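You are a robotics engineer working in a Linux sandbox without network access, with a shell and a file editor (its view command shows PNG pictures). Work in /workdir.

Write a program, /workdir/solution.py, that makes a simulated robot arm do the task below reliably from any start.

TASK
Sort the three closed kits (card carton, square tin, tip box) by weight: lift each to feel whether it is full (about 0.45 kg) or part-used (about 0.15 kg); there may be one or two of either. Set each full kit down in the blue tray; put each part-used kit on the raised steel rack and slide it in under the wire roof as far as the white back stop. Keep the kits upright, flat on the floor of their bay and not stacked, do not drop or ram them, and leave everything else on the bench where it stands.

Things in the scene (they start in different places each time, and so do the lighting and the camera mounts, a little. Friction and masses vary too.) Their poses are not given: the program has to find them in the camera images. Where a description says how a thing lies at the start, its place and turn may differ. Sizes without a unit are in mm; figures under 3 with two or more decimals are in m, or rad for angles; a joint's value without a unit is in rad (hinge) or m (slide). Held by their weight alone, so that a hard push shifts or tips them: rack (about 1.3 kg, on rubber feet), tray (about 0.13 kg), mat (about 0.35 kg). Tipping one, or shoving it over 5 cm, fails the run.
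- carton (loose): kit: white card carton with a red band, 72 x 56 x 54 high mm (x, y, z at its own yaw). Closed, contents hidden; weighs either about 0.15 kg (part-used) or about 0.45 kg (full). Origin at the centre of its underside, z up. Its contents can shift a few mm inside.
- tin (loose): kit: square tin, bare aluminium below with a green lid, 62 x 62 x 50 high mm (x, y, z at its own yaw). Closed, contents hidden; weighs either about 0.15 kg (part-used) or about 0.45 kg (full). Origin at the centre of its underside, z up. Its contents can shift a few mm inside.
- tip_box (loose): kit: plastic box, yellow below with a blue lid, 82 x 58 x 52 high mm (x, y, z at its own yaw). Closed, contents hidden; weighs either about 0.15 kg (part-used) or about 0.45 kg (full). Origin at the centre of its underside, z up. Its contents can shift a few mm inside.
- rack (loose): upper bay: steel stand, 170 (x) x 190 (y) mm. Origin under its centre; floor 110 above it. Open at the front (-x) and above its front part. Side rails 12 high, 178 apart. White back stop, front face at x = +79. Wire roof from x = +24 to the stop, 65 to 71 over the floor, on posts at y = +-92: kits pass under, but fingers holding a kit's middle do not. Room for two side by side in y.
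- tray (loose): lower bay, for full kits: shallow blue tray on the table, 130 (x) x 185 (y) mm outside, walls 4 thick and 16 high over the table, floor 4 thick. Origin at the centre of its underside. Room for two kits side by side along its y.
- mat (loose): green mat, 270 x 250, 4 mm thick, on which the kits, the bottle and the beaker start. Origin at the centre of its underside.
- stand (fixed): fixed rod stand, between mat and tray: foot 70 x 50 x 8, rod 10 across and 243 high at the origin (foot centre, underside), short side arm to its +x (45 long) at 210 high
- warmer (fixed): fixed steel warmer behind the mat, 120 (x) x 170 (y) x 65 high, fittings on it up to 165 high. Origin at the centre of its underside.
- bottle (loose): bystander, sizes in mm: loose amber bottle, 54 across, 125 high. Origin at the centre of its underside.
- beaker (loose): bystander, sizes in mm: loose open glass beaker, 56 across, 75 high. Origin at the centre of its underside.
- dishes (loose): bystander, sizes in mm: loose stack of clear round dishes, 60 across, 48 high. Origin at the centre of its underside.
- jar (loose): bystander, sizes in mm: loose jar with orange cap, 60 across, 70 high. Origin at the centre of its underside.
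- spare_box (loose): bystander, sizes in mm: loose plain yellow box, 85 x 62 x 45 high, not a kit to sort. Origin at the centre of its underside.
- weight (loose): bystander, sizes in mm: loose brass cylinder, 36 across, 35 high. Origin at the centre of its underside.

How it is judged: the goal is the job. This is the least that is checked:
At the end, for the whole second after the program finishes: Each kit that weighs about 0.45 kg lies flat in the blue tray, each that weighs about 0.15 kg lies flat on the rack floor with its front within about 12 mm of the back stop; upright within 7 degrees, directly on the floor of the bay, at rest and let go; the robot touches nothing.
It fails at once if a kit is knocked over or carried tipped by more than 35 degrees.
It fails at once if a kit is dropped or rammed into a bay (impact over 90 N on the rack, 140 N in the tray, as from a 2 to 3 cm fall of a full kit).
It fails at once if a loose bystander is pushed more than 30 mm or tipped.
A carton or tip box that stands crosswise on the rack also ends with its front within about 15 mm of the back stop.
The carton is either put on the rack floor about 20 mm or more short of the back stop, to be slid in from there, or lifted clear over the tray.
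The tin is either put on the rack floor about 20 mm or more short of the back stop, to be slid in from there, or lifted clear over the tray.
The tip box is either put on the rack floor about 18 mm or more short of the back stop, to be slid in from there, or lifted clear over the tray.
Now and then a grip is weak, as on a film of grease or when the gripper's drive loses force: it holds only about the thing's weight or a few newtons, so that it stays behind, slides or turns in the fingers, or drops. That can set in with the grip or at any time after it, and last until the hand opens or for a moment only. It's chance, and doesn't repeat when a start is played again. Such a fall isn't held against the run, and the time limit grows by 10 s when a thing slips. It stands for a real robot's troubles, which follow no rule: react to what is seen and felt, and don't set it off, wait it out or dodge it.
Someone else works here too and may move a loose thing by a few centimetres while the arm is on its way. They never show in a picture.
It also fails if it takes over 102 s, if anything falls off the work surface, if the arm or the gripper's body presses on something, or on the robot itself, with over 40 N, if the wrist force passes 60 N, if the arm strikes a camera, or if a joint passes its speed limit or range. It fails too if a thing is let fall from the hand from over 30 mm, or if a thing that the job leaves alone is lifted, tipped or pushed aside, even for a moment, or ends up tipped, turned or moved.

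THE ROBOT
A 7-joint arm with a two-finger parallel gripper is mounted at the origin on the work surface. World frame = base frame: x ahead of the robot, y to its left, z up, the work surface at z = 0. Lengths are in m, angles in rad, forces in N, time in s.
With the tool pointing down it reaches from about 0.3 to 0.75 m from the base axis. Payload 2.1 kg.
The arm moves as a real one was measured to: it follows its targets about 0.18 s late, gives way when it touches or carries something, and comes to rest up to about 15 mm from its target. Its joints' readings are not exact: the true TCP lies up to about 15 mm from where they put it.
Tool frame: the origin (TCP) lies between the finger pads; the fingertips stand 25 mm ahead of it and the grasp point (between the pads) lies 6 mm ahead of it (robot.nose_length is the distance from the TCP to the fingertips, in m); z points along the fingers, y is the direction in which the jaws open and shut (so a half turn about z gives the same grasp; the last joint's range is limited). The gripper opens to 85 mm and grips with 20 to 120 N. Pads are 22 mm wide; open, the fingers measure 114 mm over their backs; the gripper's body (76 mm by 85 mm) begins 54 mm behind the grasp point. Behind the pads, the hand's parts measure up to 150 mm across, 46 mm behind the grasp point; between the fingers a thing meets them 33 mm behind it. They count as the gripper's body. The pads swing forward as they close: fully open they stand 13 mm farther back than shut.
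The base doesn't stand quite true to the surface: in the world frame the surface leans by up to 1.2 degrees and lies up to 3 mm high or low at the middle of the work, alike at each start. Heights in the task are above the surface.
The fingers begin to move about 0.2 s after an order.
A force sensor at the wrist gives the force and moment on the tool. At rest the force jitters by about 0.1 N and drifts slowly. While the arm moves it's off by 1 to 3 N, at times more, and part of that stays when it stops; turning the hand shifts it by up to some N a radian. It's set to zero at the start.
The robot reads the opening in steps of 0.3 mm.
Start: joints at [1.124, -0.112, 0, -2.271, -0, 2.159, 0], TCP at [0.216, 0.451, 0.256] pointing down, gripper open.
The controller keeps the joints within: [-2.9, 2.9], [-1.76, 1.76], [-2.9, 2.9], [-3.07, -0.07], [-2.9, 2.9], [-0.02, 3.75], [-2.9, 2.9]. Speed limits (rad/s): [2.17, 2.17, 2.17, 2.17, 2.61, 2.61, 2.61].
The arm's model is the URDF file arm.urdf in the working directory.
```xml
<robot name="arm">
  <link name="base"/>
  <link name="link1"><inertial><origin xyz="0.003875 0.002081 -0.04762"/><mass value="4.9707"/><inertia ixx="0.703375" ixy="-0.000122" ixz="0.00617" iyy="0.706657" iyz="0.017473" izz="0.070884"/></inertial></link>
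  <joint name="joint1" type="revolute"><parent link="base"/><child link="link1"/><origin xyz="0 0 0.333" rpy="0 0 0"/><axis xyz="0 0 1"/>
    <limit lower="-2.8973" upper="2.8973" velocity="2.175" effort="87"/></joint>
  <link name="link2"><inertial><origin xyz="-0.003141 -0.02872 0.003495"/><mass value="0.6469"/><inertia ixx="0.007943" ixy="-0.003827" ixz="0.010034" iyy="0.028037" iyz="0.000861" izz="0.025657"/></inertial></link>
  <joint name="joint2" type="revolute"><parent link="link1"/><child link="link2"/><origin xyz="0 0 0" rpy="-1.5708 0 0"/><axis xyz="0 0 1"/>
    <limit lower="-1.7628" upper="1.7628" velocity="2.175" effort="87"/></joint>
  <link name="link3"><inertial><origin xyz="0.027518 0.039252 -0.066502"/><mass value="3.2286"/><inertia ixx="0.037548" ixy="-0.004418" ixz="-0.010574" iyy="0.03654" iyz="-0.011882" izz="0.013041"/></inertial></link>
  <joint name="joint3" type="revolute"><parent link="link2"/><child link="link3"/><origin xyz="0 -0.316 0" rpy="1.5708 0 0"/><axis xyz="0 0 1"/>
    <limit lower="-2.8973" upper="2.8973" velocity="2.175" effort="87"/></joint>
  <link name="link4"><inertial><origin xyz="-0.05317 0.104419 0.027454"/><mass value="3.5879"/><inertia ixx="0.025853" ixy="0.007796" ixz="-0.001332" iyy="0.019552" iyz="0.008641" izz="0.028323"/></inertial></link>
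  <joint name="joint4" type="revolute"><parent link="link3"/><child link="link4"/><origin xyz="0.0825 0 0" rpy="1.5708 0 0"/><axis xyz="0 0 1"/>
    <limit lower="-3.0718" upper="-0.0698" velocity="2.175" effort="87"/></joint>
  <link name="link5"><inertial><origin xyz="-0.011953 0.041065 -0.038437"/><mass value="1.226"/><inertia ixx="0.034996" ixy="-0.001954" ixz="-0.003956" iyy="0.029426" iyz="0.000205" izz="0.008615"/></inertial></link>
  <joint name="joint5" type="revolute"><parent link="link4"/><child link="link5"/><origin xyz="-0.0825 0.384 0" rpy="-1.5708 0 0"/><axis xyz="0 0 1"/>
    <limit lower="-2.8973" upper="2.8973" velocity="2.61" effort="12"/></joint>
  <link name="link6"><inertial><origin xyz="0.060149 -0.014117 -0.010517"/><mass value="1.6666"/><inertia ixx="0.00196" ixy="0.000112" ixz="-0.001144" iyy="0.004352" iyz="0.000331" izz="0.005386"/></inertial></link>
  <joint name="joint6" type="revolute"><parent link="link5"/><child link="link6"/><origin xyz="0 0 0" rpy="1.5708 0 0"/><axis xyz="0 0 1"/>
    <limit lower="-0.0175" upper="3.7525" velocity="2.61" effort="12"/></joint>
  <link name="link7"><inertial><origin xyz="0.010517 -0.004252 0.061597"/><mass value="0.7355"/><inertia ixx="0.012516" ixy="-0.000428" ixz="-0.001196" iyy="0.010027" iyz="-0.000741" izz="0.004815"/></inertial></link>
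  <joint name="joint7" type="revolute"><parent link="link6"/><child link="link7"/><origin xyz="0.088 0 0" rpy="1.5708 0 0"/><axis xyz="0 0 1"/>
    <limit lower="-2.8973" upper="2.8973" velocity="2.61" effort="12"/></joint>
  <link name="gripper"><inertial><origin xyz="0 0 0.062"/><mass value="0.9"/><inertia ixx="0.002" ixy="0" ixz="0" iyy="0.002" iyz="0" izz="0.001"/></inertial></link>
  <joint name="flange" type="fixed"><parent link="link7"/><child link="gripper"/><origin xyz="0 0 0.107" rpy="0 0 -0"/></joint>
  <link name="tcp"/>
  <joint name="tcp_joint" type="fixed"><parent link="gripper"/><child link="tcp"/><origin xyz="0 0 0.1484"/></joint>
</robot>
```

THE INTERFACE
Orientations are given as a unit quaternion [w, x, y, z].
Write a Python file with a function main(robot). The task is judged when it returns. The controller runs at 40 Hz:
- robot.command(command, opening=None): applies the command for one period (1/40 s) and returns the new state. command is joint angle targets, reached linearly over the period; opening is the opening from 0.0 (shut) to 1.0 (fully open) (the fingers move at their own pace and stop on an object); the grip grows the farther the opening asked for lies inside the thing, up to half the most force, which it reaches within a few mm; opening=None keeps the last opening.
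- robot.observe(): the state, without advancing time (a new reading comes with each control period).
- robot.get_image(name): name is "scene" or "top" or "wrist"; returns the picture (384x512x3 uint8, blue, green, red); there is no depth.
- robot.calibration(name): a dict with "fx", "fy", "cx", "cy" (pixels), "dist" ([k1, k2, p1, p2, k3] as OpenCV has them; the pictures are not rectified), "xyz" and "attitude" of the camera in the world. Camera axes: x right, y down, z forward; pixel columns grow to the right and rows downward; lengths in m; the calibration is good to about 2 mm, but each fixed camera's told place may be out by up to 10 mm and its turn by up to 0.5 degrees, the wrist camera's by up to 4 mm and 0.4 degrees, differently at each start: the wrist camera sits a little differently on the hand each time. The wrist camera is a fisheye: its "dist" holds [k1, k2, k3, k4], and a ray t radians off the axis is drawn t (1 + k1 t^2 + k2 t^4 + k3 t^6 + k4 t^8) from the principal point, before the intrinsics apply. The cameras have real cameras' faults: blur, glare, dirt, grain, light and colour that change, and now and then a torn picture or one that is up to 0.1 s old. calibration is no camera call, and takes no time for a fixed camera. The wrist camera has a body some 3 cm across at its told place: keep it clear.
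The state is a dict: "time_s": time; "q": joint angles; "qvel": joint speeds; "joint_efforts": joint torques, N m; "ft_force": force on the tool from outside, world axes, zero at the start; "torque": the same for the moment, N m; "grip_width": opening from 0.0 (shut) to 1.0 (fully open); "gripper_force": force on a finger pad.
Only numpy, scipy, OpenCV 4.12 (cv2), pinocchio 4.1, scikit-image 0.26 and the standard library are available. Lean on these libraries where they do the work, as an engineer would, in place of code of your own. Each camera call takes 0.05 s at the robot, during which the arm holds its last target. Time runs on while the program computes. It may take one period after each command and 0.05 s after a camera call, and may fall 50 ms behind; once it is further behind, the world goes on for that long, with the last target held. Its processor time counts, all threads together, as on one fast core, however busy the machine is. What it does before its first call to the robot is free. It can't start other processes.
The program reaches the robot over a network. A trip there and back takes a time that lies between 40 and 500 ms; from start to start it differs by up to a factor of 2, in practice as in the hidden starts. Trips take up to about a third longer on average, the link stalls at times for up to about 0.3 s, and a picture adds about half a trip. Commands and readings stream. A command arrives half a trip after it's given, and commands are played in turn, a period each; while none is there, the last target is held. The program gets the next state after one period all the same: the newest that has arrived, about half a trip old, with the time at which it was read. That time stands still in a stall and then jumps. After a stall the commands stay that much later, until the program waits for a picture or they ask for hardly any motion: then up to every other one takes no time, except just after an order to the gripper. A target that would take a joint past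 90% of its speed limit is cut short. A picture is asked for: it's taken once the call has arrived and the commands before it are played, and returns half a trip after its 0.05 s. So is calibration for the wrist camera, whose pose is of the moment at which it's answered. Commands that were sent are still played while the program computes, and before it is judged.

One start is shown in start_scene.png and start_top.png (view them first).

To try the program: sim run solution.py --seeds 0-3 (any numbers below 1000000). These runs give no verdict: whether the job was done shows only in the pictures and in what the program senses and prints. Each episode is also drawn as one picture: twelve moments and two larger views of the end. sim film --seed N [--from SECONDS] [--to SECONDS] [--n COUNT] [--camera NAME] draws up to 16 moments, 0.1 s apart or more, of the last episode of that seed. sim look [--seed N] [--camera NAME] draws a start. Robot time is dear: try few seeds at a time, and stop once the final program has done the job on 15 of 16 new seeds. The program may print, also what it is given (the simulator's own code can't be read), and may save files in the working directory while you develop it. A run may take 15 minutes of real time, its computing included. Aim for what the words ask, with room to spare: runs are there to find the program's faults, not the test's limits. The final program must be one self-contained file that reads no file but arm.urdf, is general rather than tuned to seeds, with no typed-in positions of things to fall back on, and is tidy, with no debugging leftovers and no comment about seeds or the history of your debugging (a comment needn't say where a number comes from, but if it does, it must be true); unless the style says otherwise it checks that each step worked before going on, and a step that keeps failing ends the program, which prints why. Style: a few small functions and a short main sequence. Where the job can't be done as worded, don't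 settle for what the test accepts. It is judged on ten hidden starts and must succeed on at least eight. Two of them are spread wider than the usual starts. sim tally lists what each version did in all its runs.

View /workdir/start_scene.png

View /workdir/start_top.png

```bash
cd /workdir; ls -la; sim --help; sim run --help; sim look --help; sim film --help; nproc; python -V
```

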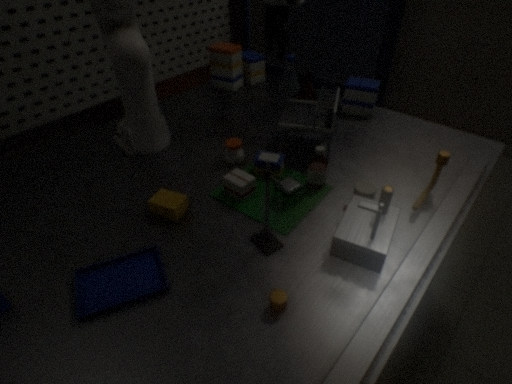

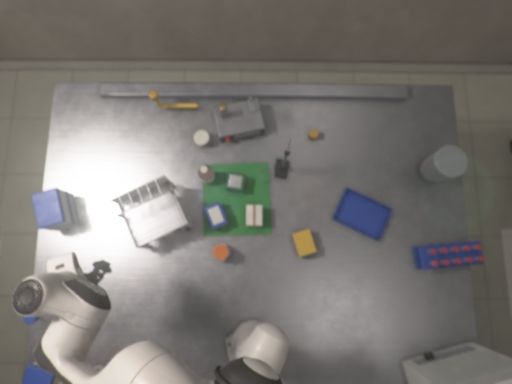

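```text
total 500
drwxr-xr-x  3 agent agent   4096 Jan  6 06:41 .
drwxr-xr-x 23 root  root    4096 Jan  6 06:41 ..
-rw-r--r--  1 agent agent   3563 Jan  1  1970 arm.urdf
drwxr-xr-x  2 agent agent   4096 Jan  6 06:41 pics
-rw-r--r--  1 agent agent 301022 Jan  1  1970 start_scene.png
-rw-r--r--  1 agent agent 189136 Jan  1  1970 start_top.png
usage: sim [-h] {run,look,film,tally} ...

positional arguments:
  {run,look,film,tally}

options:
  -h, --help            show this help message and exit
usage: sim run [-h] [--seeds SEEDS] [--film] program

positional arguments:
  program

options:
  -h, --help     show this help message and exit
  --seeds SEEDS
  --film
usage: sim look [-h] [--seed SEED] [--camera CAMERA]

options:
  -h, --help       show this help message and exit
  --seed SEED
  --camera CAMERA
usage: sim film [-h] [--seed SEED] [--from START] [--to STOP] [--n N]
                [--camera CAMERA]

options:
  -h, --help       show this help message and exit
  --seed SEED
  --from START
  --to STOP
  --n N
  --camera CAMERA
4
Python 3.13.15
```

```bash
cd /workdir; cat arm.urdf | head -5; ls pics; for s in 0 1 2 3 4 5; do sim look --seed $s --camera top; sim look --seed $s --camera scene; done; sim look --seed 0 --camera wrist; sim look --seed 1; ls pics; sim tally
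```

```text
<robot name="arm">
  <link name="base"/>
  <link name="link1"><inertial><origin xyz="0.003875 0.002081 -0.04762"/><mass value="4.9707"/><inertia ixx="0.703375" ixy="-0.000122" ixz="0.00617" iyy="0.706657" iyz="0.017473" izz="0.070884"/></inertial></link>
  <joint name="joint1" type="revolute"><parent link="base"/><child link="link1"/><origin xyz="0 0 0.333" rpy="0 0 0"/><axis xyz="0 0 1"/>
    <limit lower="-2.8973" upper="2.8973" velocity="2.175" effort="87"/></joint>
picture: /workdir/pics/look_1.png
picture: /workdir/pics/look_2.png
picture: /workdir/pics/look_3.png
picture: /workdir/pics/look_4.png
picture: /workdir/pics/look_5.png
picture: /workdir/pics/look_6.png
picture: /workdir/pics/look_7.png
picture: /workdir/pics/look_8.png
picture: /workdir/pics/look_9.png
picture: /workdir/pics/look_10.png
picture: /workdir/pics/look_11.png
picture: /workdir/pics/look_12.png
picture: /workdir/pics/look_13.png
picture: /workdir/pics/look_14.png
look_1.png
look_10.png
look_11.png
look_12.png
look_13.png
look_14.png
look_2.png
look_3.png
look_4.png
look_5.png
look_6.png
look_7.png
look_8.png
look_9.png
no runs yet
```

```bash
cd /workdir; mkdir -p dev; python -c "
import cv2,numpy as np
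im=[cv2.imread(f'pics/look_{i}.png') for i in range(1,15)]
print([i.shape for i in im])
cv2.imwrite('dev/m1.png',np.vstack([np.hstack(im[0:6:2]),np.hstack(im[6:12:2])]))
cv2.imwrite('dev/m2.png',np.vstack([np.hstack(im[1:6:2]),np.hstack(im[7:12:2])]))
"
```

View /workdir/dev/m1.png

View /workdir/dev/m2.png

View /workdir/pics/look_13.png

```text
[(384, 512, 3), (384, 512, 3), (384, 512, 3), (384, 512, 3), (384, 512, 3), (384, 512, 3), (384, 512, 3), (384, 512, 3), (384, 512, 3), (384, 512, 3), (384, 512, 3), (384, 512, 3), (384, 512, 3), (384, 512, 3)]
```

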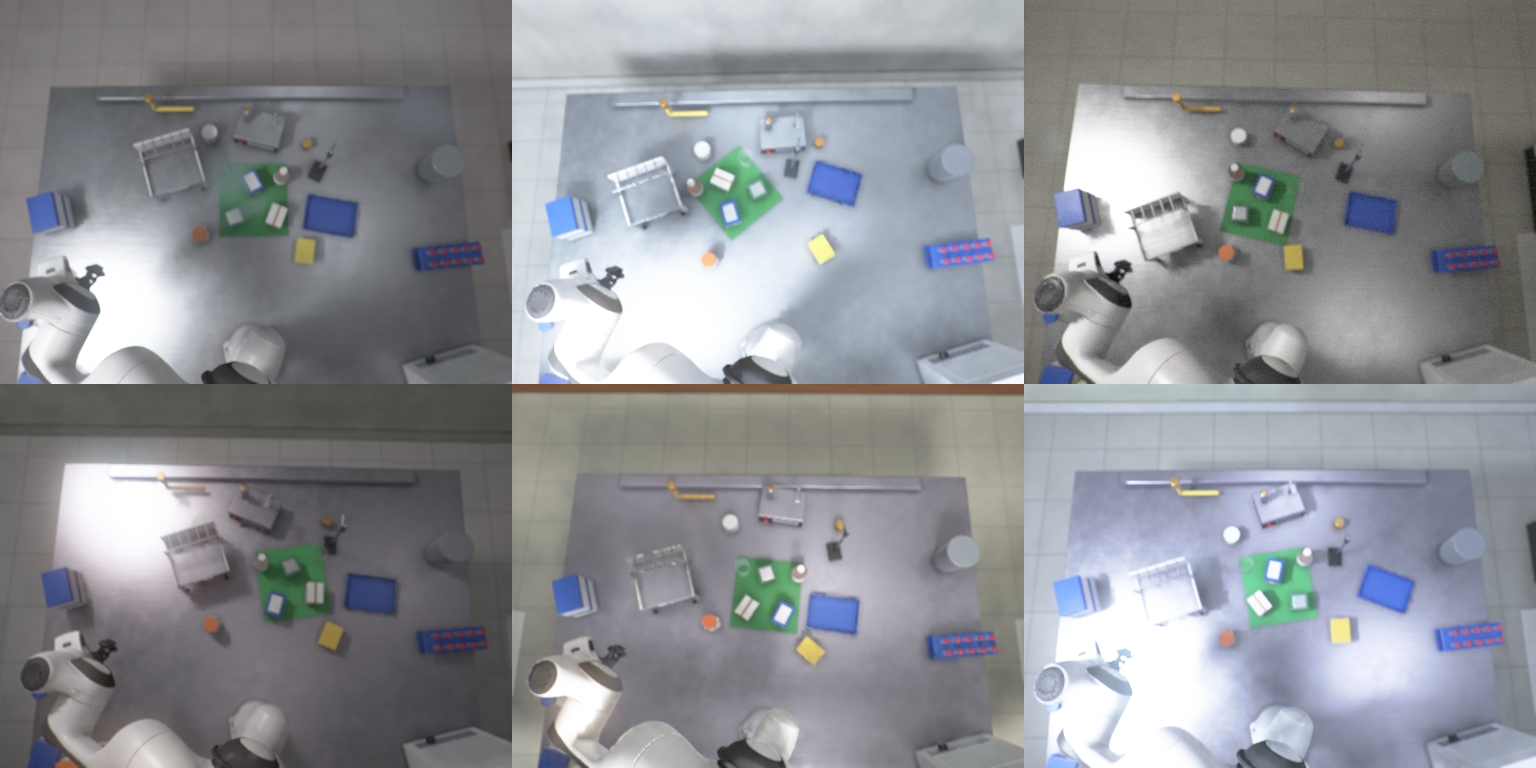

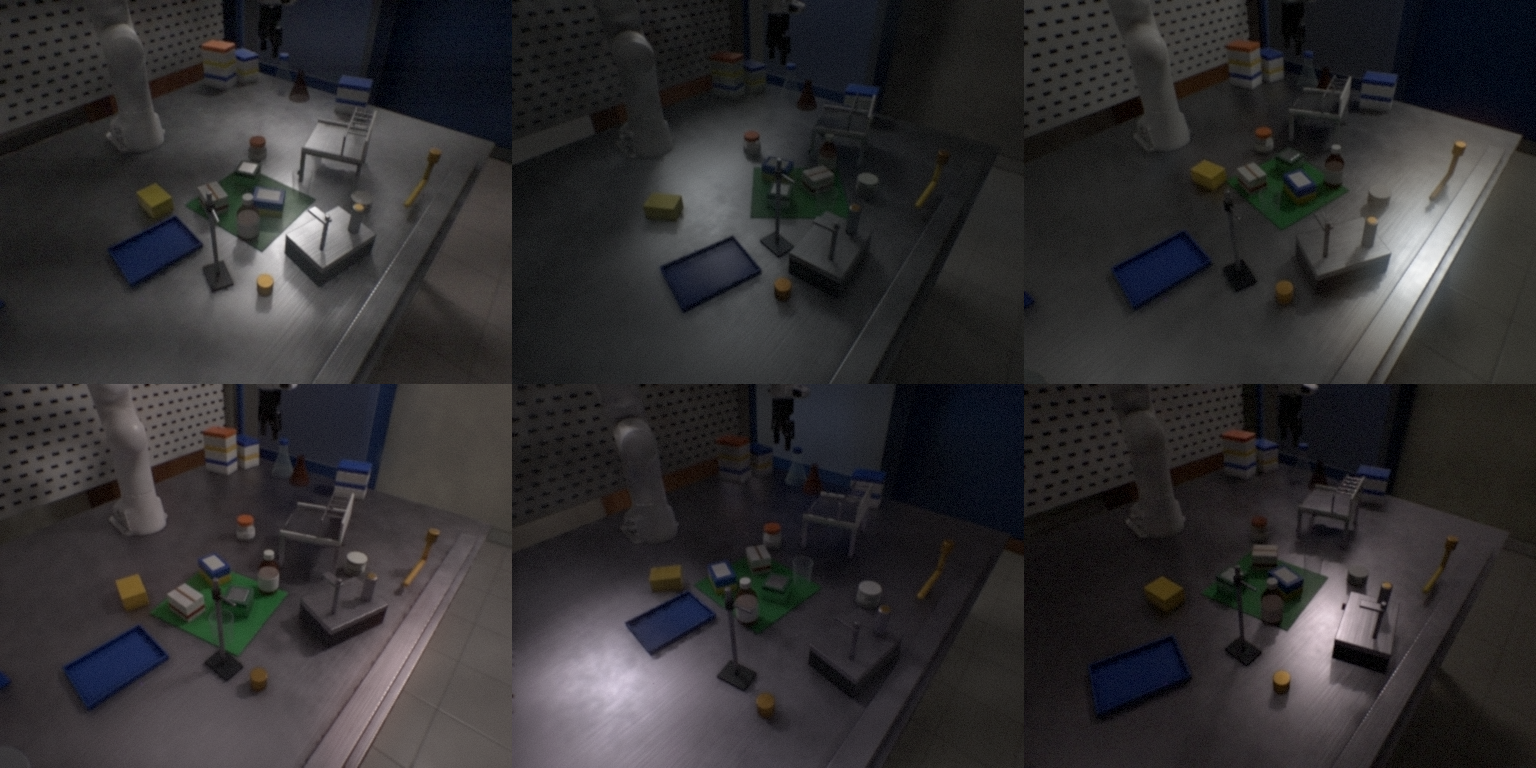

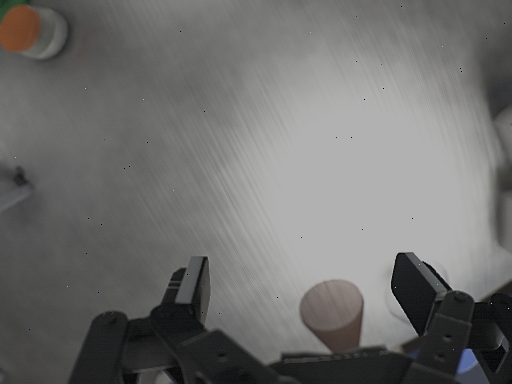

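```bash
cd /workdir; cat > dev/probe.py <<'E'
import numpy as np, pinocchio as pin, cv2, pickle, time, os
from scipy.spatial.transform import Rotation as R
model=pin.buildModelFromUrdf('arm.urdf'); data=model.createData(); F=model.getFrameId('tcp')
def fk(q):
    pin.framesForwardKinematics(model,data,np.array(q,float)); return data.oMf[F].copy()
def ik(p,yaw,q):
    T=pin.SE3(R.from_euler('xz',[np.pi,yaw]).as_matrix(),np.array(p,float)); q=np.array(q,float)
    for i in range(50):
        e=pin.log6(fk(q).actInv(T)).vector
        if np.linalg.norm(e)<1e-6:break
        J=pin.computeFrameJacobian(model,data,q,F); J[:,2]=0
        q+=J.T@np.linalg.solve(J@J.T+1e-5*np.eye(6),e)
    return q
def main(robot):
    log=[];shots=[]
    s=robot.observe(); q=np.array(s['q']); print(s)
    for n in('top','scene','wrist'): print(n,robot.calibration(n))
    def shot(n):
        t0=robot.observe()['time_s']; im=robot.get_image(n); c=robot.calibration(n); s=robot.command(q); shots.append((n,im,c,s)); print(n,t0,s['time_s'])
    for n in('top','top','scene','scene','wrist'): shot(n)
    for p,yaw in [((.36,.27,.36),.4),((.42,.27,.3),.4),((.42,0,.3),0),((.48,0,.26),0),((.48,0,.26),1.2),((.48,0,.26),-1.2),((.42,-.3,.3),-.3)]:
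        q1=ik(p,yaw,q); N=int(40*max(.8,np.abs(q1-q).max()*1.5))
        for k in range(1,N+25):
            u=min(k/N,1); u=u**3*(10-15*u+6*u*u); c=q+(q1-q)*u; log.append((c,robot.command(c)))
        q=q1; shot('wrist'); s=shots[-1][3]; c=shots[-1][2]
        T=fk(s['q']); C=pin.SE3(R.from_quat(c['attitude'],scalar_first=True).as_matrix(),np.array(c['xyz']))
        X=T.actInv(C); print(np.round((T.translation-p)*1e3,1),np.round(s['q']-q,4),np.round(X.translation*1e3,1),np.round(R.from_matrix(X.rotation).as_euler('xyz',degrees=True),2),np.round(s['ft_force'],2))
    shot('top');shot('scene')
    for o in(0.6,0.0):
        for k in range(45): log.append((q,robot.command(q,o)))
        shot('wrist')
    pickle.dump((log,shots),open(f'dev/probe_{int(time.time()*1e3)}_{os.getpid()}.pkl','wb'))
E
time sim run dev/probe.py --seeds 0-1; ls dev
```

```text
seed 0: ran (23.98 s)
  peaks (forces smoothed over 0.04 s; joint_speed as a share of its limit): {'wrist_N': 4.04, 'joint_speed': 0.56}
  printed:
    {'time_s': 0.0, 'q': array([ 1.12399812e+00, -1.12006750e-01,  3.98343856e-06, -2.26987149e+00,
           -1.72058674e-07,  2.15913090e+00,  3.90531044e-06]), 'qvel': array([-3.00848129e-03, -1.23649354e-03, -2.45838316e-03,  6.49971219e-05,
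            1.49232586e-03,  4.44539408e-03,  3.96981981e-04]), 'joint_efforts': array([ -0.22602688, -25.97348621,  -0.28237384,  22.23368614,
             0.57101795,   2.40277978,   0.15201445]), 'ft_force': array([0., 0., 0.]), 'torque': array([-0.00196372, -0.00127021, -0.00295375]), 'gripper_force': 0.0, 'grip_width': 1.0004683840749413}
    top {'fx': 344.504, 'fy': 344.44800000000004, 'cx': 251.3, 'cy': 195.57999999999998, 'dist': array([-0.04981,  0.05189, -0.00034,  0.00079, -0.01515]), 'xyz': array([ 3.04511408e-01, -1.05650427e-03,  1.25822749e+00]), 'attitude': array([ 0.06239511, -0.70074402,  0.70780469, -0.06385294])}
    scene {'fx': 343.84000000000003, 'fy': 343.68000000000006, 'cx': 256.3, 'cy': 191.82, 'dist': array([-0.028 ,  0.0185,  0.    ,  0.    ,  0.    ]), 'xyz': array([ 0.98903852, -0.57333895,  0.63043887]), 'attitude': array([-0.41019575,  0.84810121,  0.30105278, -0.14775318])}
    wrist {'fx': 335.44000000000005, 'fy': 335.20000000000005, 'cx': 255.5, 'cy': 191.5, 'dist': array([-0.012,  0.   ,  0.   ,  0.   ]), 'xyz': array([0.20132348, 0.37404467, 0.37398607]), 'attitude': array([0.03338654, 0.21921732, 0.96394517, 0.1471014 ])}
    top 0.0583 0.2667
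    top 0.2667 0.5583
    scene 0.5583 0.8
    scene 0.8 1.0583
    wrist 1.0583 1.4333
    wrist 2.825 3.2
    [5.3 2.7 3.1] [ 0.0071  0.0107 -0.0096  0.0159  0.      0.0032 -0.0185] [ -75.9   19.9 -117.2] [-1.728e+01  1.000e-02 -8.998e+01] [ 0.71 -0.48 -0.18]
    wrist 4.5917 4.9583
    [-2.4 -0.2 -3.1] [ 0.0116 -0.0004 -0.0096 -0.0074  0.      0.0022  0.0266] [ -75.9   19.9 -117.2] [-1.728e+01  1.000e-02 -8.998e+01] [ 0.36 -0.36 -0.16]
    wrist 6.4083 6.7917
    [8.1 1.7 0.1] [ 0.012   0.0324 -0.009   0.0312  0.     -0.0076  0.0091] [ -75.9   19.9 -117.2] [-1.728e+01  1.000e-02 -8.998e+01] [ 0.85 -0.73 -0.01]
    wrist 8.2 8.575
    [-3.1  1.6 -2. ] [ 0.012  -0.0054 -0.009  -0.0107  0.      0.0032  0.0091] [ -75.9   19.9 -117.2] [-1.728e+01  1.000e-02 -8.998e+01] [ 0.59 -0.77 -0.04]
    wrist 10.95 11.3083
    [-3.1  2.1 -2. ] [ 0.012  -0.0054 -0.0079 -0.0107  0.      0.0032  0.0278] [ -75.9   19.9 -117.2] [-1.728e+01  1.000e-02 -8.998e+01] [-0.32  0.09 -0.12]
    wrist 15.475 15.85
    [-3.1  0.5 -2. ] [ 0.0086 -0.0054 -0.0079 -0.0107  0.      0.0032 -0.0167] [ -75.9   19.9 -117.1] [-1.728e+01  1.000e-02 -8.998e+01] [ 0.19 -1.85  0.01]
    wrist 18.7167 19.0833
    [-0.4  4.2 -1. ] [ 0.014  -0.017  -0.0079 -0.0251  0.      0.0221  0.0289] [ -75.9   19.9 -117.1] [-1.728e+01  1.000e-02 -8.998e+01] [ 0.84 -1.04 -0.05]
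    top 19.0833 19.325
    scene 19.325 19.575
    wrist 20.7 21.075
    wrist 22.1833 22.5583
seed 1: ran (23.81 s)
  peaks (forces smoothed over 0.04 s; joint_speed as a share of its limit): {'wrist_N': 4.04, 'joint_speed': 0.57}
  printed:
    {'time_s': 0.0, 'q': array([ 1.12400060e+00, -1.12004476e-01,  5.24011620e-07, -2.26987396e+00,
            5.28682332e-07,  2.15913746e+00, -9.97790550e-07]), 'qvel': array([-0.00257345, -0.00013166,  0.00321748,  0.00263864,  0.00186576,
            0.00218723,  0.00124929]), 'joint_efforts': array([ -0.21852405, -25.91765803,  -0.2555352 ,  22.30014335,
             0.62074899,   2.42422171,   0.15114033]), 'ft_force': array([0., 0., 0.]), 'torque': array([ 0.00291479, -0.00666891,  0.00197307]), 'gripper_force': 0.0, 'grip_width': 1.0004683840749413}
    top {'fx': 344.504, 'fy': 344.44800000000004, 'cx': 251.3, 'cy': 195.57999999999998, 'dist': array([-0.04981,  0.05189, -0.00034,  0.00079, -0.01515]), 'xyz': array([0.28218592, 0.01102602, 1.27626998]), 'attitude': array([ 0.0678812 , -0.69679772,  0.71118237, -0.06391179])}
    scene {'fx': 343.84000000000003, 'fy': 343.68000000000006, 'cx': 256.3, 'cy': 191.82, 'dist': array([-0.028 ,  0.0185,  0.    ,  0.    ,  0.    ]), 'xyz': array([ 0.99326239, -0.59358441,  0.58820242]), 'attitude': array([-0.42999637,  0.84103112,  0.29320361, -0.14765301])}
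    wrist {'fx': 335.44000000000005, 'fy': 335.20000000000005, 'cx': 255.5, 'cy': 191.5, 'dist': array([-0.012,  0.   ,  0.   ,  0.   ]), 'xyz': array([0.20132508, 0.37404385, 0.37398337]), 'attitude': array([0.03338654, 0.21921732, 0.96394517, 0.1471014 ])}
    top 0.0583 0.3
    top 0.3 0.5333
    scene 0.5333 0.7583
    scene 0.7583 1.0083
    wrist 1.0083 1.3667
    wrist 2.7667 3.125
    [5.3 2.7 3.1] [ 0.0071  0.0107 -0.0096  0.0159  0.      0.0032 -0.0185] [ -75.9   20.  -117.1] [-1.728e+01  1.000e-02 -8.998e+01] [-0.45 -0.03 -0.06]
    wrist 4.5167 4.875
    [-2.4 -0.2 -3.1] [ 0.0116 -0.0004 -0.0096 -0.0074  0.      0.0022  0.0266] [ -75.9   19.9 -117.1] [-1.728e+01  1.000e-02 -8.998e+01] [-0.53 -0.07 -0.15]
    wrist 6.325 6.6917
    [8.1 1.7 0.2] [ 0.0121  0.0324 -0.009   0.0312  0.     -0.0077  0.0088] [ -75.9   20.  -117.1] [-1.728e+01  1.000e-02 -8.998e+01] [-0.81  0.09  0.08]
    wrist 8.0917 8.4333
    [-3.1  1.7 -2. ] [ 0.0121 -0.0054 -0.009  -0.0107  0.      0.0032  0.0088] [ -75.9   19.9 -117.1] [-1.728e+01  1.000e-02 -8.998e+01] [-0.68  0.18  0.11]
    wrist 10.8167 11.1833
    [-3.1  2.2 -2. ] [ 0.0121 -0.0054 -0.008  -0.0107  0.      0.0032  0.0278] [ -75.9   19.9 -117.1] [-1.728e+01  1.000e-02 -8.998e+01] [ 0.25  0.18 -0.05]
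    wrist 15.3583 15.7083
    [-3.1  0.5 -2. ] [ 0.0087 -0.0054 -0.008  -0.0107  0.      0.0032 -0.0168] [ -75.9   19.9 -117.1] [-1.728e+01  1.000e-02 -8.998e+01] [-1.28  0.75 -0.08]
    wrist 18.5833 18.9583
    [-0.4  4.2 -1. ] [ 0.014  -0.017  -0.008  -0.0251  0.      0.0221  0.0288] [ -75.9   19.9 -117.1] [-1.728e+01  1.000e-02 -8.998e+01] [-0.67  0.01 -0.  ]
    top 18.9583 19.2
    scene 19.2 19.4417
    wrist 20.5667 20.9083
    wrist 22.0417 22.4
seed 0 drawn, picture: /workdir/pics/film_2_0.png
seed 1 drawn, picture: /workdir/pics/film_2_1.png
2 run
m1.png
m2.png
probe.py
probe_1799217861726_1682.pkl
probe_1799217863044_1683.pkl

real	1m9.401s
user	0m0.068s
sys	0m0.025s
```

```bash
cd /workdir; cat > dev/v1.py <<'E'
import pickle,glob,cv2,numpy as np
for k,f in enumerate(sorted(glob.glob('dev/probe_*.pkl'))):
    log,shots=pickle.load(open(f,'rb'))
    im=[s[1] for s in shots[5:]]+[shots[0][1]]
    cv2.imwrite(f'dev/p{k}.png',np.vstack([np.hstack(im[i:i+3]) for i in(0,3,6,9)]))
try:
    import matplotlib; print('mpl')
except Exception as e: print(e)
E
python dev/v1.py
```

View /workdir/dev/p0.png

View /workdir/dev/p1.png

View /workdir/pics/film_2_0.png

```text
No module named 'matplotlib'
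```

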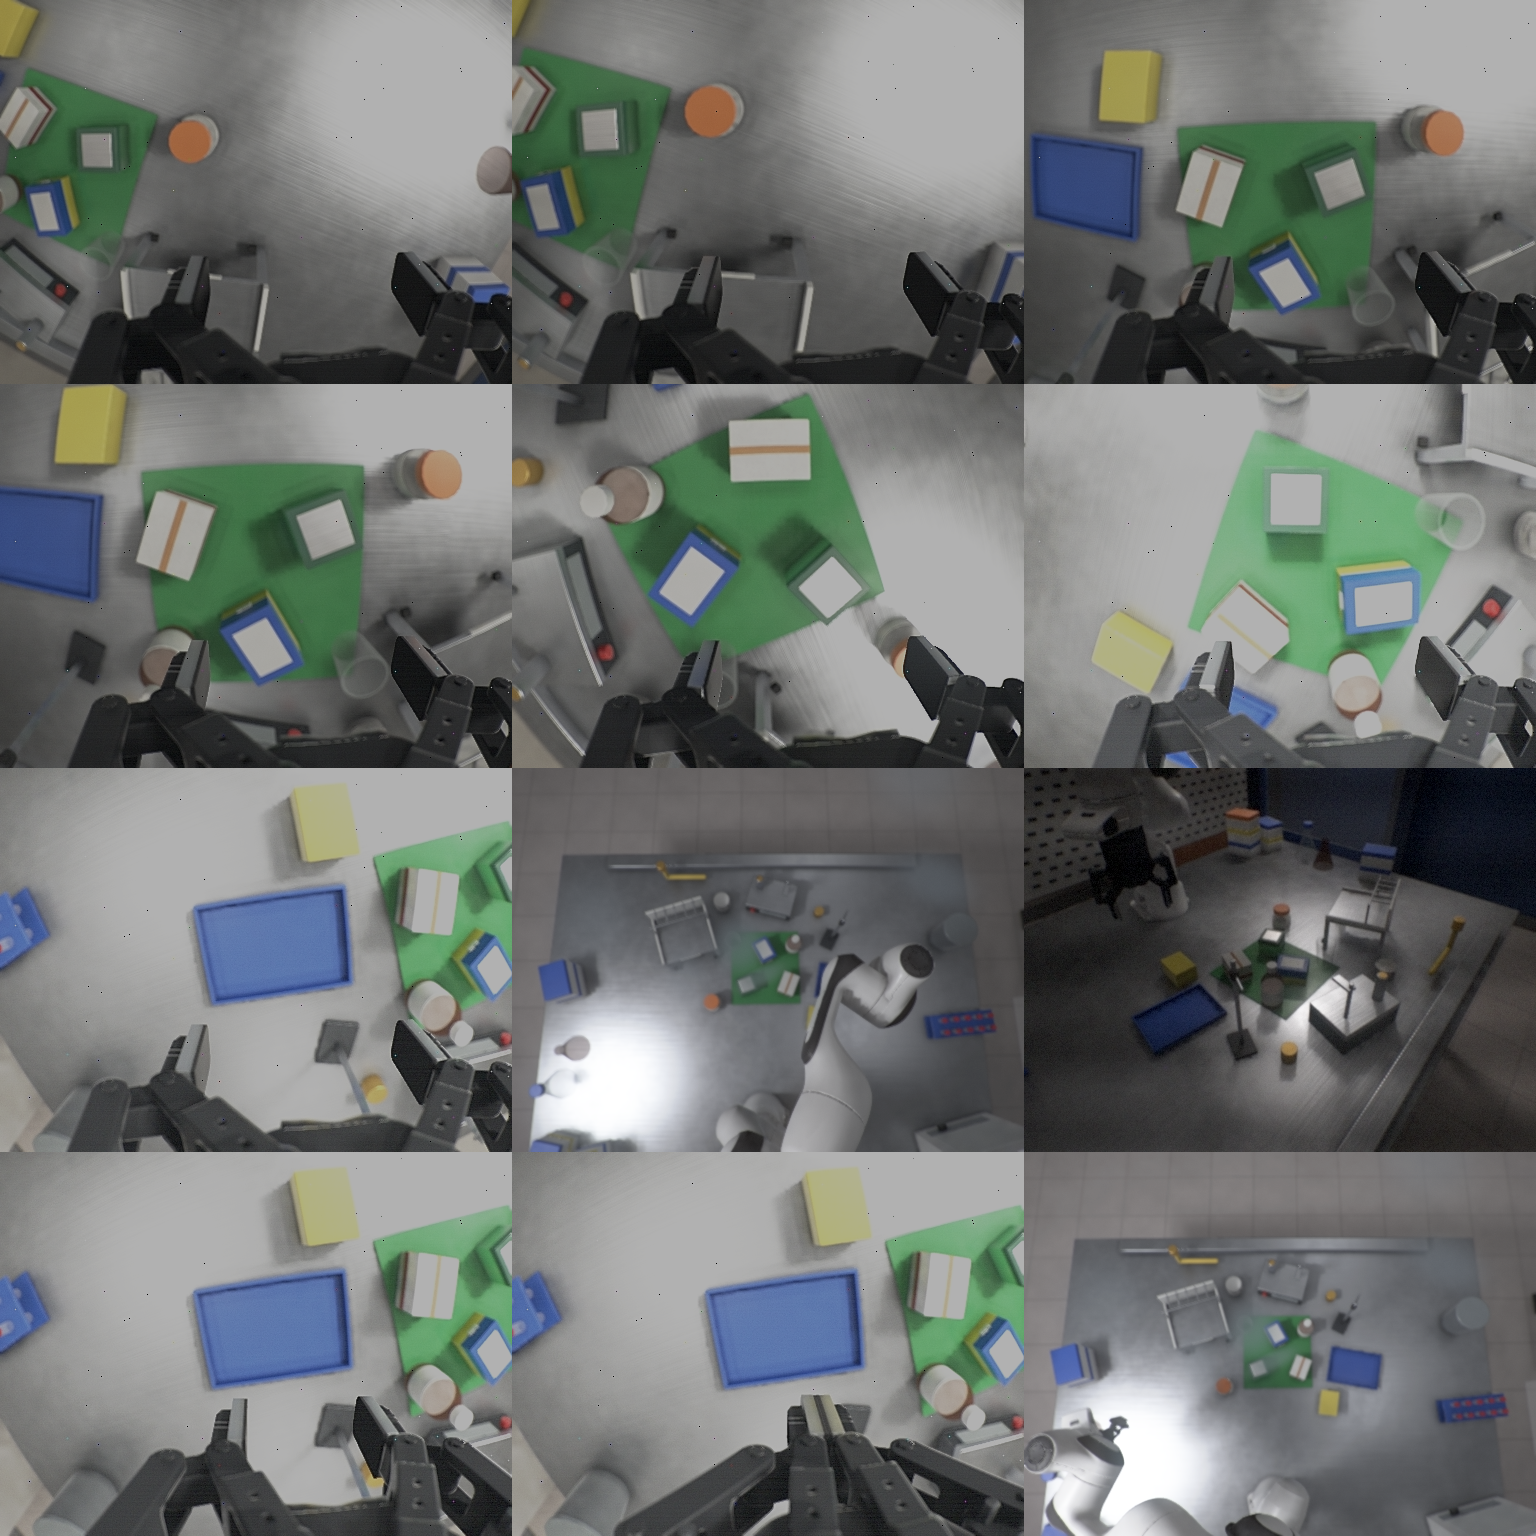

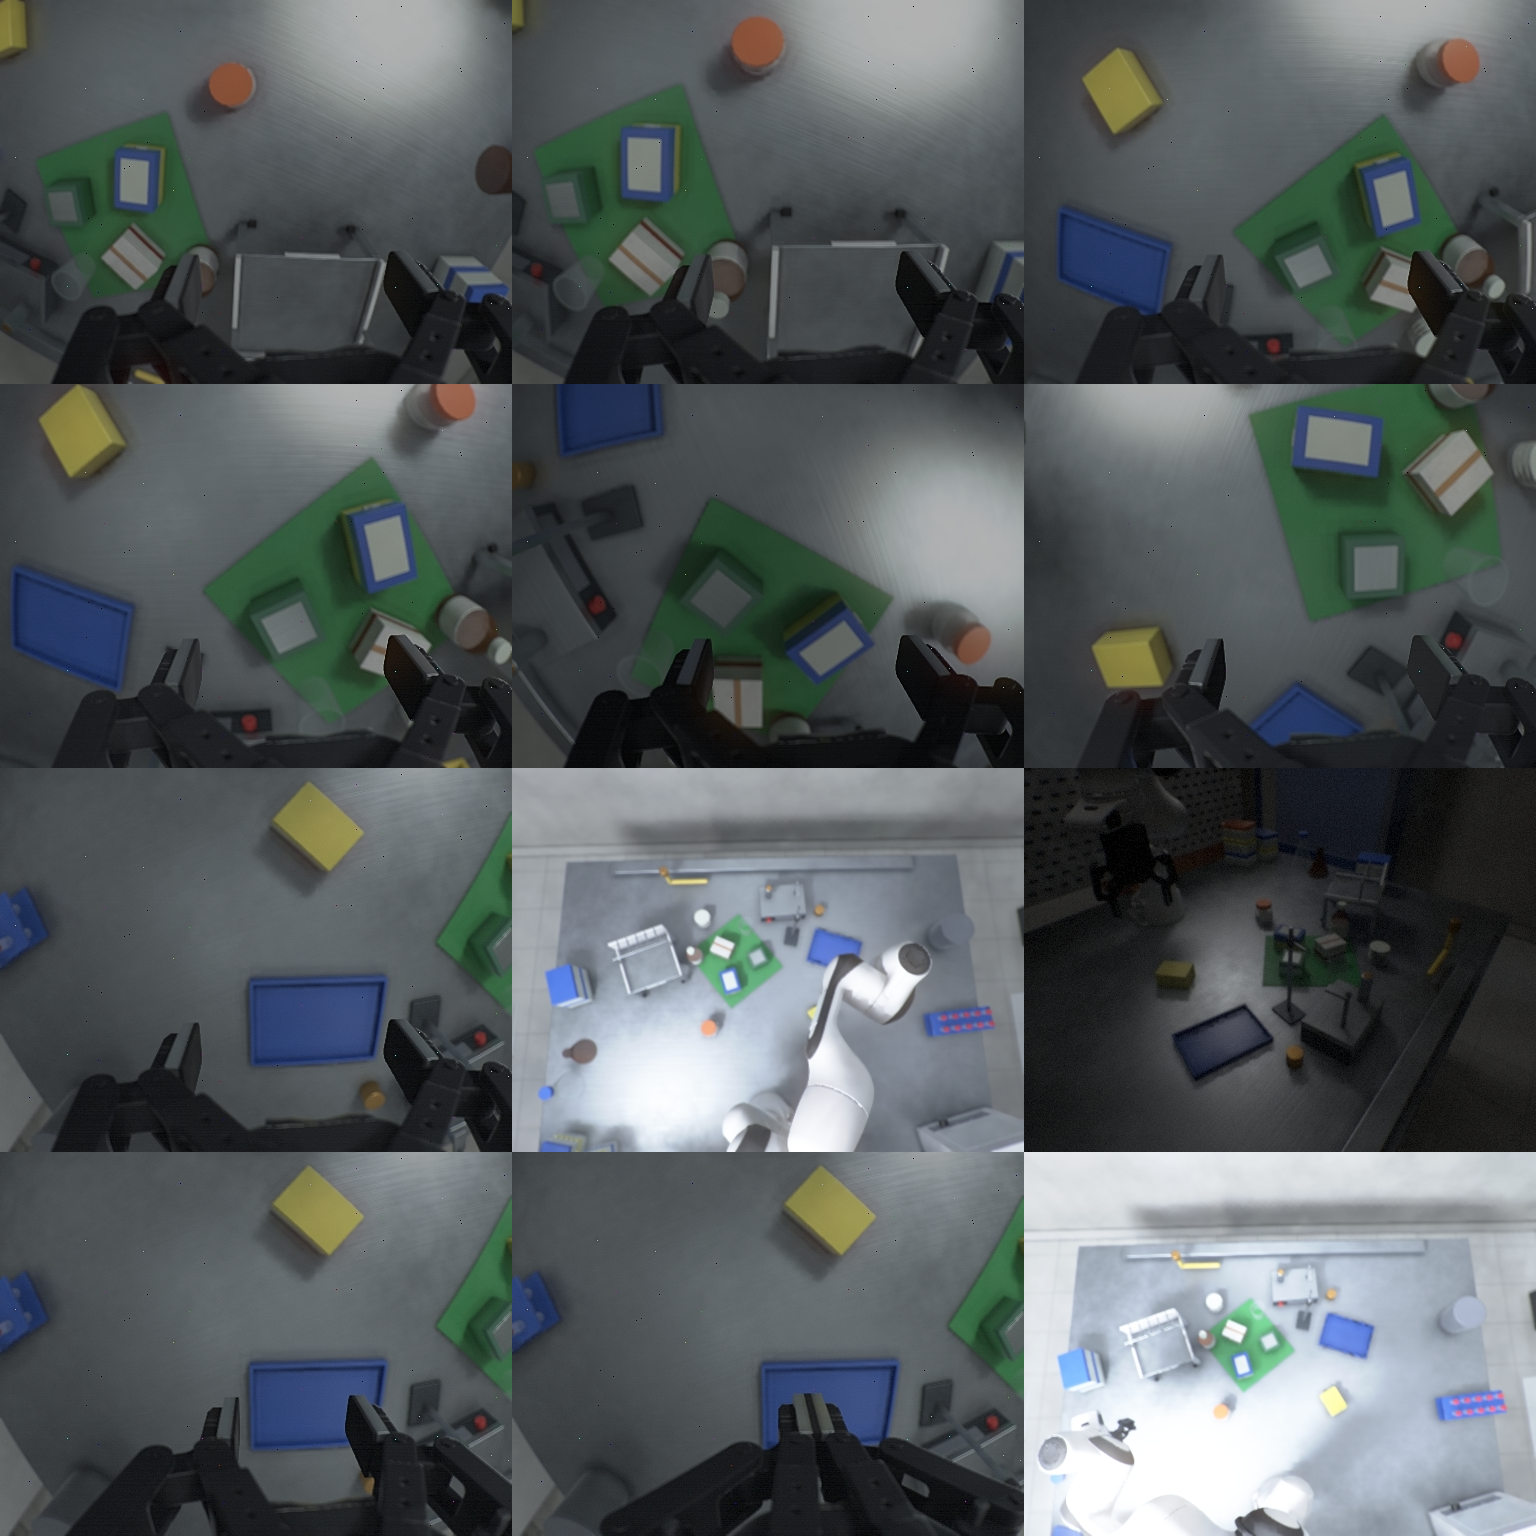

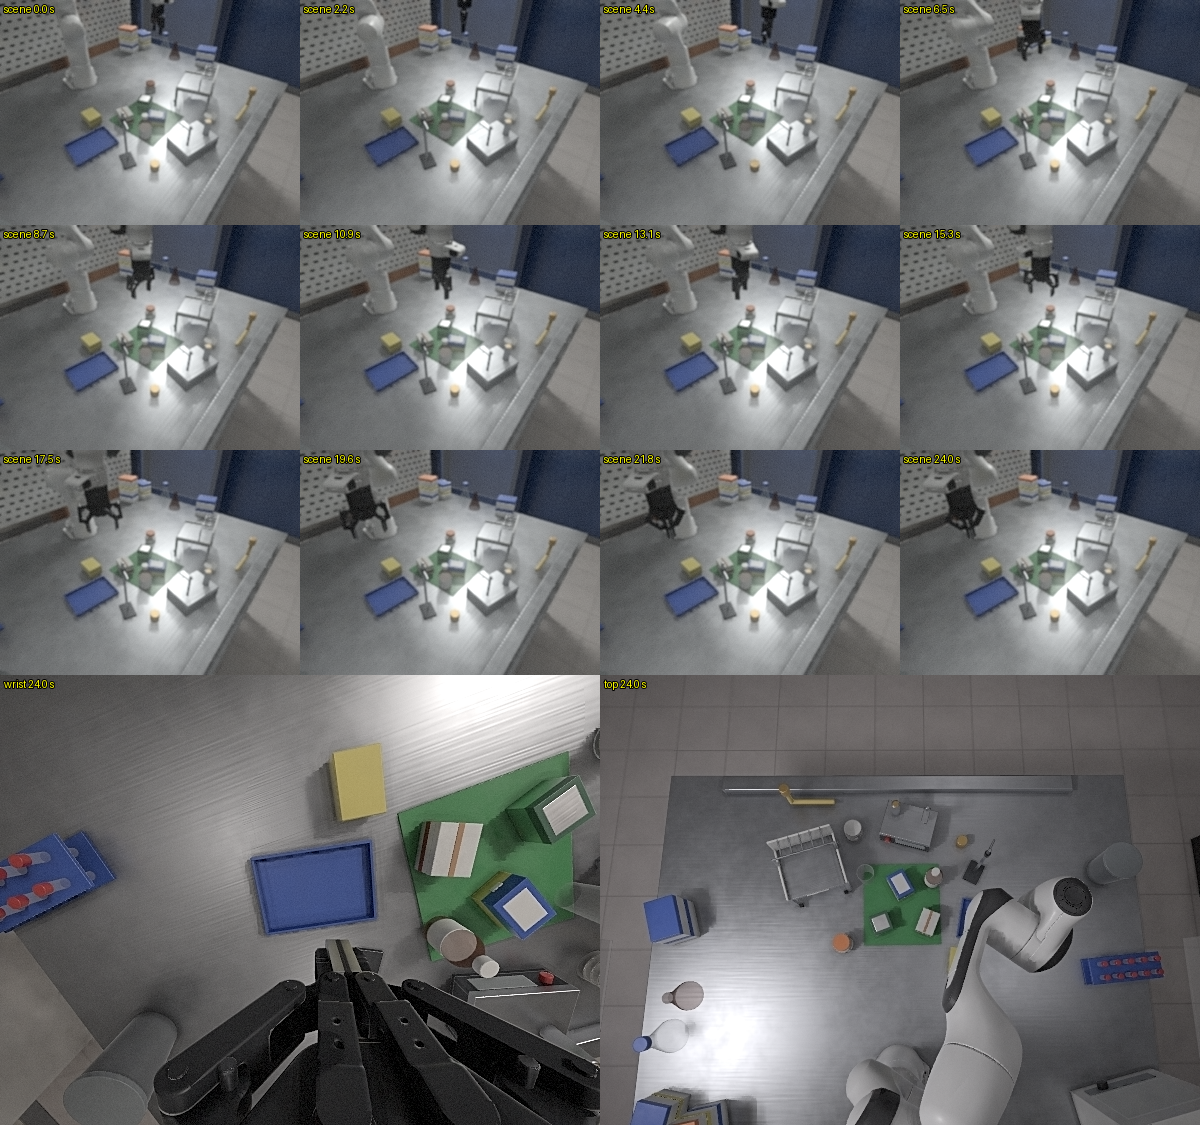

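```bash
cd /workdir; cat > dev/v2.py <<'E'
import pickle,glob,cv2,numpy as np
np.set_printoptions(linewidth=200,suppress=True,precision=3)
f=sorted(glob.glob('dev/probe_*.pkl'))[0]
log,shots=pickle.load(open(f,'rb'))
for c,s in log[:180:3]: print(f"{s['time_s']:.2f}",c,np.round((s['q']-c)*1e3).astype(int),np.round(s['ft_force'],1))
for c,s in log[-90::2]: print(f"{s['time_s']:.2f}",s['grip_width'],s['gripper_force'])
print(log[-1][1])
E
python dev/v2.py
```

```text
1.45 [ 1.124 -0.112  0.    -2.27  -0.     2.159  0.   ] [0 0 0 0 0 0 0] [-0.  -0.1 -0. ]
1.53 [ 1.116 -0.116  0.    -2.269 -0.     2.155  0.004] [ 8  4  0 -1  0  4 -4] [ 0. -0. -0.]
1.61 [ 1.089 -0.129  0.    -2.267 -0.     2.14   0.018] [ 35  17   0  -3   0  20 -18] [ 0. -0.  0.]
1.68 [ 1.038 -0.153  0.    -2.263 -0.     2.111  0.044] [ 86  41   0  -6   0  48 -44] [-0.1  0.1 -0. ]
1.76 [ 0.966 -0.188  0.    -2.258 -0.     2.071  0.08 ] [156  76   0 -12   0  88 -80] [-1.3  0.8 -0.6]
1.82 [ 0.884 -0.227  0.    -2.252 -0.     2.026  0.122] [ 229  115    0  -18    0  133 -117] [-2.3  1.6 -0.7]
1.90 [ 0.801 -0.267  0.    -2.246 -0.     1.98   0.164] [ 285  149    0  -22    0  171 -143] [-2.5  1.8 -1.6]
1.98 [ 0.73  -0.301  0.    -2.241 -0.     1.94   0.2  ] [ 310  170   -2  -21    0  189 -154] [-2.6  1.8 -1.8]
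2.05 [ 0.679 -0.326  0.    -2.237 -0.     1.912  0.226] [ 295  171   -6  -14    0  182 -152] [ 0.8  3.  -1.1]
2.13 [ 0.651 -0.339  0.    -2.235 -0.     1.896  0.24 ] [ 235  149  -14   -3    0  148 -135] [0.3 1.7 0.3]
2.21 [ 0.644 -0.342  0.    -2.234 -0.     1.892  0.243] [ 162  116  -22    8    0  106 -114] [ 0.5 -0.8  0.4]
2.28 [ 0.643 -0.342  0.    -2.234 -0.     1.892  0.243] [ 93  79 -28  15   0  65 -93] [ 4.3 -0.8  1.7]
2.35 [ 0.643 -0.342  0.    -2.234 -0.     1.892  0.243] [ 46  50 -30  16   0  38 -79] [ 2.7 -3.5  0.4]
2.43 [ 0.643 -0.342  0.    -2.234 -0.     1.892  0.243] [ 14  24 -30  16   0  16 -64] [ 1.9 -2.8  0.4]
2.51 [ 0.643 -0.342  0.    -2.234 -0.     1.892  0.243] [  7  13 -29  16   0   6 -51] [ 0.6 -2.3  0.4]
2.58 [ 0.643 -0.342  0.    -2.234 -0.     1.892  0.243] [  7  11 -24  16   0   4 -40] [ 0.4 -0.9  0.7]
2.66 [ 0.643 -0.342  0.    -2.234 -0.     1.892  0.243] [  7  11 -17  16   0   4 -30] [ 0.5 -0.1 -0.3]
2.73 [ 0.643 -0.342  0.    -2.234 -0.     1.892  0.243] [  7  11 -12  16   0   3 -24] [ 0.5  0.1 -0.7]
2.79 [ 0.643 -0.342  0.    -2.234 -0.     1.892  0.243] [  7  11 -10  16   0   3 -21] [ 0.5  0.  -0.3]
3.24 [ 0.643 -0.342  0.    -2.234 -0.     1.892  0.243] [  7  10 -10  16   0   3 -18] [ 0.8 -0.5 -0.2]
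3.32 [ 0.641 -0.337  0.    -2.234 -0.     1.897  0.241] [  9   5 -10  15   0  -1 -16] [ 0.8 -0.6 -0.1]
3.40 [ 0.636 -0.323  0.    -2.231 -0.     1.908  0.236] [ 15  -9 -10  13   0 -13 -11] [ 0.8 -0.5 -0.1]
3.47 [ 0.627 -0.301  0.    -2.227 -0.     1.927  0.227] [ 23 -31 -10   9   0 -32  -2] [ 0.7 -0.4 -0.2]
3.55 [ 0.616 -0.271  0.    -2.223 -0.     1.951  0.216] [ 35 -60 -10   4   0 -56   9] [ 0.5 -0.4  0. ]
3.62 [ 0.603 -0.239  0.    -2.217 -0.     1.978  0.203] [ 46 -90 -10  -2   0 -83  22] [-0.3 -0.6 -0.2]
3.70 [ 0.591 -0.208  0.    -2.212 -0.     2.004  0.191] [  54 -112  -10   -7    0 -103   34] [-0.4 -0.6  0.9]
3.77 [ 0.581 -0.183  0.    -2.208 -0.     2.025  0.181] [  56 -122  -10  -11    0 -108   44] [-0.1 -0.9  1.3]
3.84 [ 0.575 -0.166  0.    -2.205 -0.     2.039  0.175] [  54 -118  -10  -14    0 -101   50] [ 0.5 -0.1  1.1]
3.92 [ 0.572 -0.158  0.    -2.204 -0.     2.046  0.172] [ 46 -98 -10 -15   0 -79  51] [ 0.7 -0.1 -0.4]
3.99 [ 0.571 -0.157  0.    -2.203 -0.     2.047  0.171] [ 35 -69 -10 -15   0 -52  45] [0.6 0.5 0.5]
4.07 [ 0.571 -0.157  0.    -2.203 -0.     2.047  0.171] [ 25 -41 -10 -15   0 -28  38] [ 1.2 -0.8  0.3]
4.14 [ 0.571 -0.157  0.    -2.203 -0.     2.047  0.171] [ 17 -19 -10 -15   0 -11  32] [ 1.2 -1.3 -1.3]
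4.22 [ 0.571 -0.157  0.    -2.203 -0.     2.047  0.171] [ 13  -6 -10 -15   0  -1  28] [ 1.4 -0.8 -0.8]
4.30 [ 0.571 -0.157  0.    -2.203 -0.     2.047  0.171] [ 12  -1 -10 -14   0   2  27] [ 1.  -0.5 -0.8]
4.38 [ 0.571 -0.157  0.    -2.203 -0.     2.047  0.171] [ 12   0 -10 -12   0   2  27] [ 0.4 -0.1 -0.4]
4.45 [ 0.571 -0.157  0.    -2.203 -0.     2.047  0.171] [ 12   0 -10 -10   0   2  27] [ 0.6 -0.3 -0.3]
4.52 [ 0.571 -0.157  0.    -2.203 -0.     2.047  0.171] [ 12   0 -10  -8   0   2  27] [ 0.6 -0.3 -0.1]
4.59 [ 0.571 -0.157  0.    -2.203 -0.     2.047  0.171] [ 12   0 -10  -8   0   2  27] [ 0.6 -0.4 -0.1]
5.04 [ 0.568 -0.158  0.    -2.205 -0.     2.047  0.17 ] [ 15   1 -10  -6   0   2  28] [ 0.3 -0.5 -0.2]
5.11 [ 0.548 -0.167  0.    -2.213 -0.     2.047  0.164] [ 35  10 -10   3   0   2  34] [ 0.3 -0.4 -0.1]
5.19 [ 0.503 -0.186  0.    -2.232 -0.     2.046  0.151] [ 80  29 -10  21   0   3  47] [ 0.4 -0.5 -0.1]
5.26 [ 0.434 -0.215  0.    -2.261 -0.     2.046  0.13 ] [148  58 -10  50   0   3  68] [ 0. -0. -0.]
5.34 [ 0.348 -0.252  0.    -2.297 -0.     2.045  0.104] [226  95 -10  86   0   4  93] [-0.8  1.9  0. ]
5.41 [ 0.254 -0.293  0.    -2.337 -0.     2.044  0.076] [299 135  -9 126   0   5 118] [-1.6  3.6 -1.3]
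5.49 [ 0.164 -0.331  0.    -2.374 -0.     2.043  0.049] [339 168 -10 160   0   5 133] [-0.3  2.2  0.9]
5.57 [ 0.089 -0.364  0.    -2.406 -0.     2.042  0.027] [348 188 -10 180   0   4 135] [0.3 1.9 1. ]
5.63 [ 0.036 -0.386  0.    -2.428 -0.     2.042  0.011] [327 192 -12 184   0   1 127] [ 0.2  2.7 -0. ]
5.72 [ 0.008 -0.398  0.    -2.44  -0.     2.042  0.002] [254 173 -18 166   0  -2  99] [ 3.  -2.7  1.3]
5.78 [ 0.    -0.402  0.    -2.443 -0.     2.042  0.   ] [183 148 -24 142   0  -5  71] [ 2.9 -4.6  1.2]
5.86 [-0.    -0.402  0.    -2.443 -0.     2.042 -0.   ] [107 116 -29 112   0  -7  41] [ 1.4 -5.3 -0. ]
5.94 [-0.    -0.402  0.    -2.443 -0.     2.042 -0.   ] [ 46  83 -30  81   0  -8  18] [ 1.6 -4.4  0.6]
6.01 [-0.    -0.402  0.    -2.443 -0.     2.042 -0.   ] [ 22  62 -30  62   0  -8  10] [ 0.4 -3.   0.4]
6.09 [-0.    -0.402  0.    -2.443 -0.     2.042 -0.   ] [ 12  44 -27  46   0  -8   9] [ 0.5 -1.7 -0.3]
6.17 [-0.    -0.402  0.    -2.443 -0.     2.042 -0.   ] [ 12  36 -21  38   0  -8   9] [ 0.2 -1.   0.3]
6.24 [-0.    -0.402  0.    -2.443 -0.     2.042 -0.   ] [ 12  33 -15  34   0  -8   9] [ 0.2 -0.6 -0.1]
6.32 [-0.    -0.402  0.    -2.443 -0.     2.042 -0.   ] [ 12  32 -11  32   0  -8   9] [ 0.5 -0.5 -0. ]
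6.38 [-0.    -0.402  0.    -2.443 -0.     2.042 -0.   ] [12 32 -9 32  0 -8  9] [ 0.8 -0.6 -0.1]
6.84 [-0.    -0.401  0.    -2.443 -0.     2.042 -0.   ] [12 32 -9 31  0 -8  9] [ 0.8 -0.6  0. ]
6.92 [-0.    -0.395  0.    -2.44  -0.     2.045 -0.   ] [ 12  26  -9  28   0 -11   9] [ 0.7 -0.7  0. ]
7.00 [-0.    -0.378  0.    -2.432 -0.     2.053 -0.   ] [ 12   9  -9  19   0 -19   9] [ 0.8 -0.6  0. ]
19.60 1.0004683840749413 0.0
19.66 1.0004683840749413 0.0
19.71 1.0004683840749413 0.0
19.75 1.0004683840749413 0.0
19.80 1.0004683840749413 0.0
19.86 1.0004683840749413 0.0
19.90 0.994215456674473 0.0
19.96 0.9098009367681499 0.0
20.01 0.831639344262295 0.0
20.05 0.7628571428571428 0.0
20.10 0.6784426229508196 0.0
20.16 0.603407494145199 0.0
20.20 0.6002810304449648 0.0
20.25 0.6002810304449648 0.0
20.31 0.6002810304449648 0.0
20.35 0.6002810304449648 0.0
20.41 0.6002810304449648 0.0
20.45 0.6002810304449648 0.0
20.50 0.6002810304449648 0.0
20.55 0.6002810304449648 0.0
20.60 0.6002810304449648 0.0
20.65 0.6002810304449648 0.0
20.70 0.6002810304449648 0.0
21.12 0.6002810304449648 0.0
21.18 0.6002810304449648 0.0
21.23 0.6002810304449648 0.0
21.27 0.6002810304449648 0.0
21.32 0.6002810304449648 0.0
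21.38 0.6002810304449648 0.0
21.41 0.5721428571428571 0.0
21.47 0.4752224824355971 0.0
21.52 0.37204918032786877 0.0
21.56 0.31264637002341916 0.0
21.62 0.19696721311475407 0.0
21.67 0.12193208430913346 0.0
21.73 0.01875878220140515 0.0
21.77 0.0 0.0
21.82 0.0 0.0
21.87 0.0 0.0
21.93 0.0 0.0
21.96 0.0 0.0
22.02 0.0 0.0
22.07 0.0 0.0
22.12 0.0 0.0
22.18 0.0 0.0
{'time_s': 22.1833, 'q': array([-0.606, -0.123, -0.008, -2.173,  0.   ,  2.063, -0.291]), 'qvel': array([ 0.002,  0.001, -0.   , -0.001,  0.001,  0.   ,  0.001]), 'joint_efforts': array([ -0.671, -25.61 ,   0.145,  24.102,   0.428,   1.966,  -0.544]), 'ft_force': array([ 0.971, -0.843, -0.121]), 'torque': array([-0.004,  0.079, -0.005]), 'gripper_force': 0.0, 'grip_width': 0.0}
```

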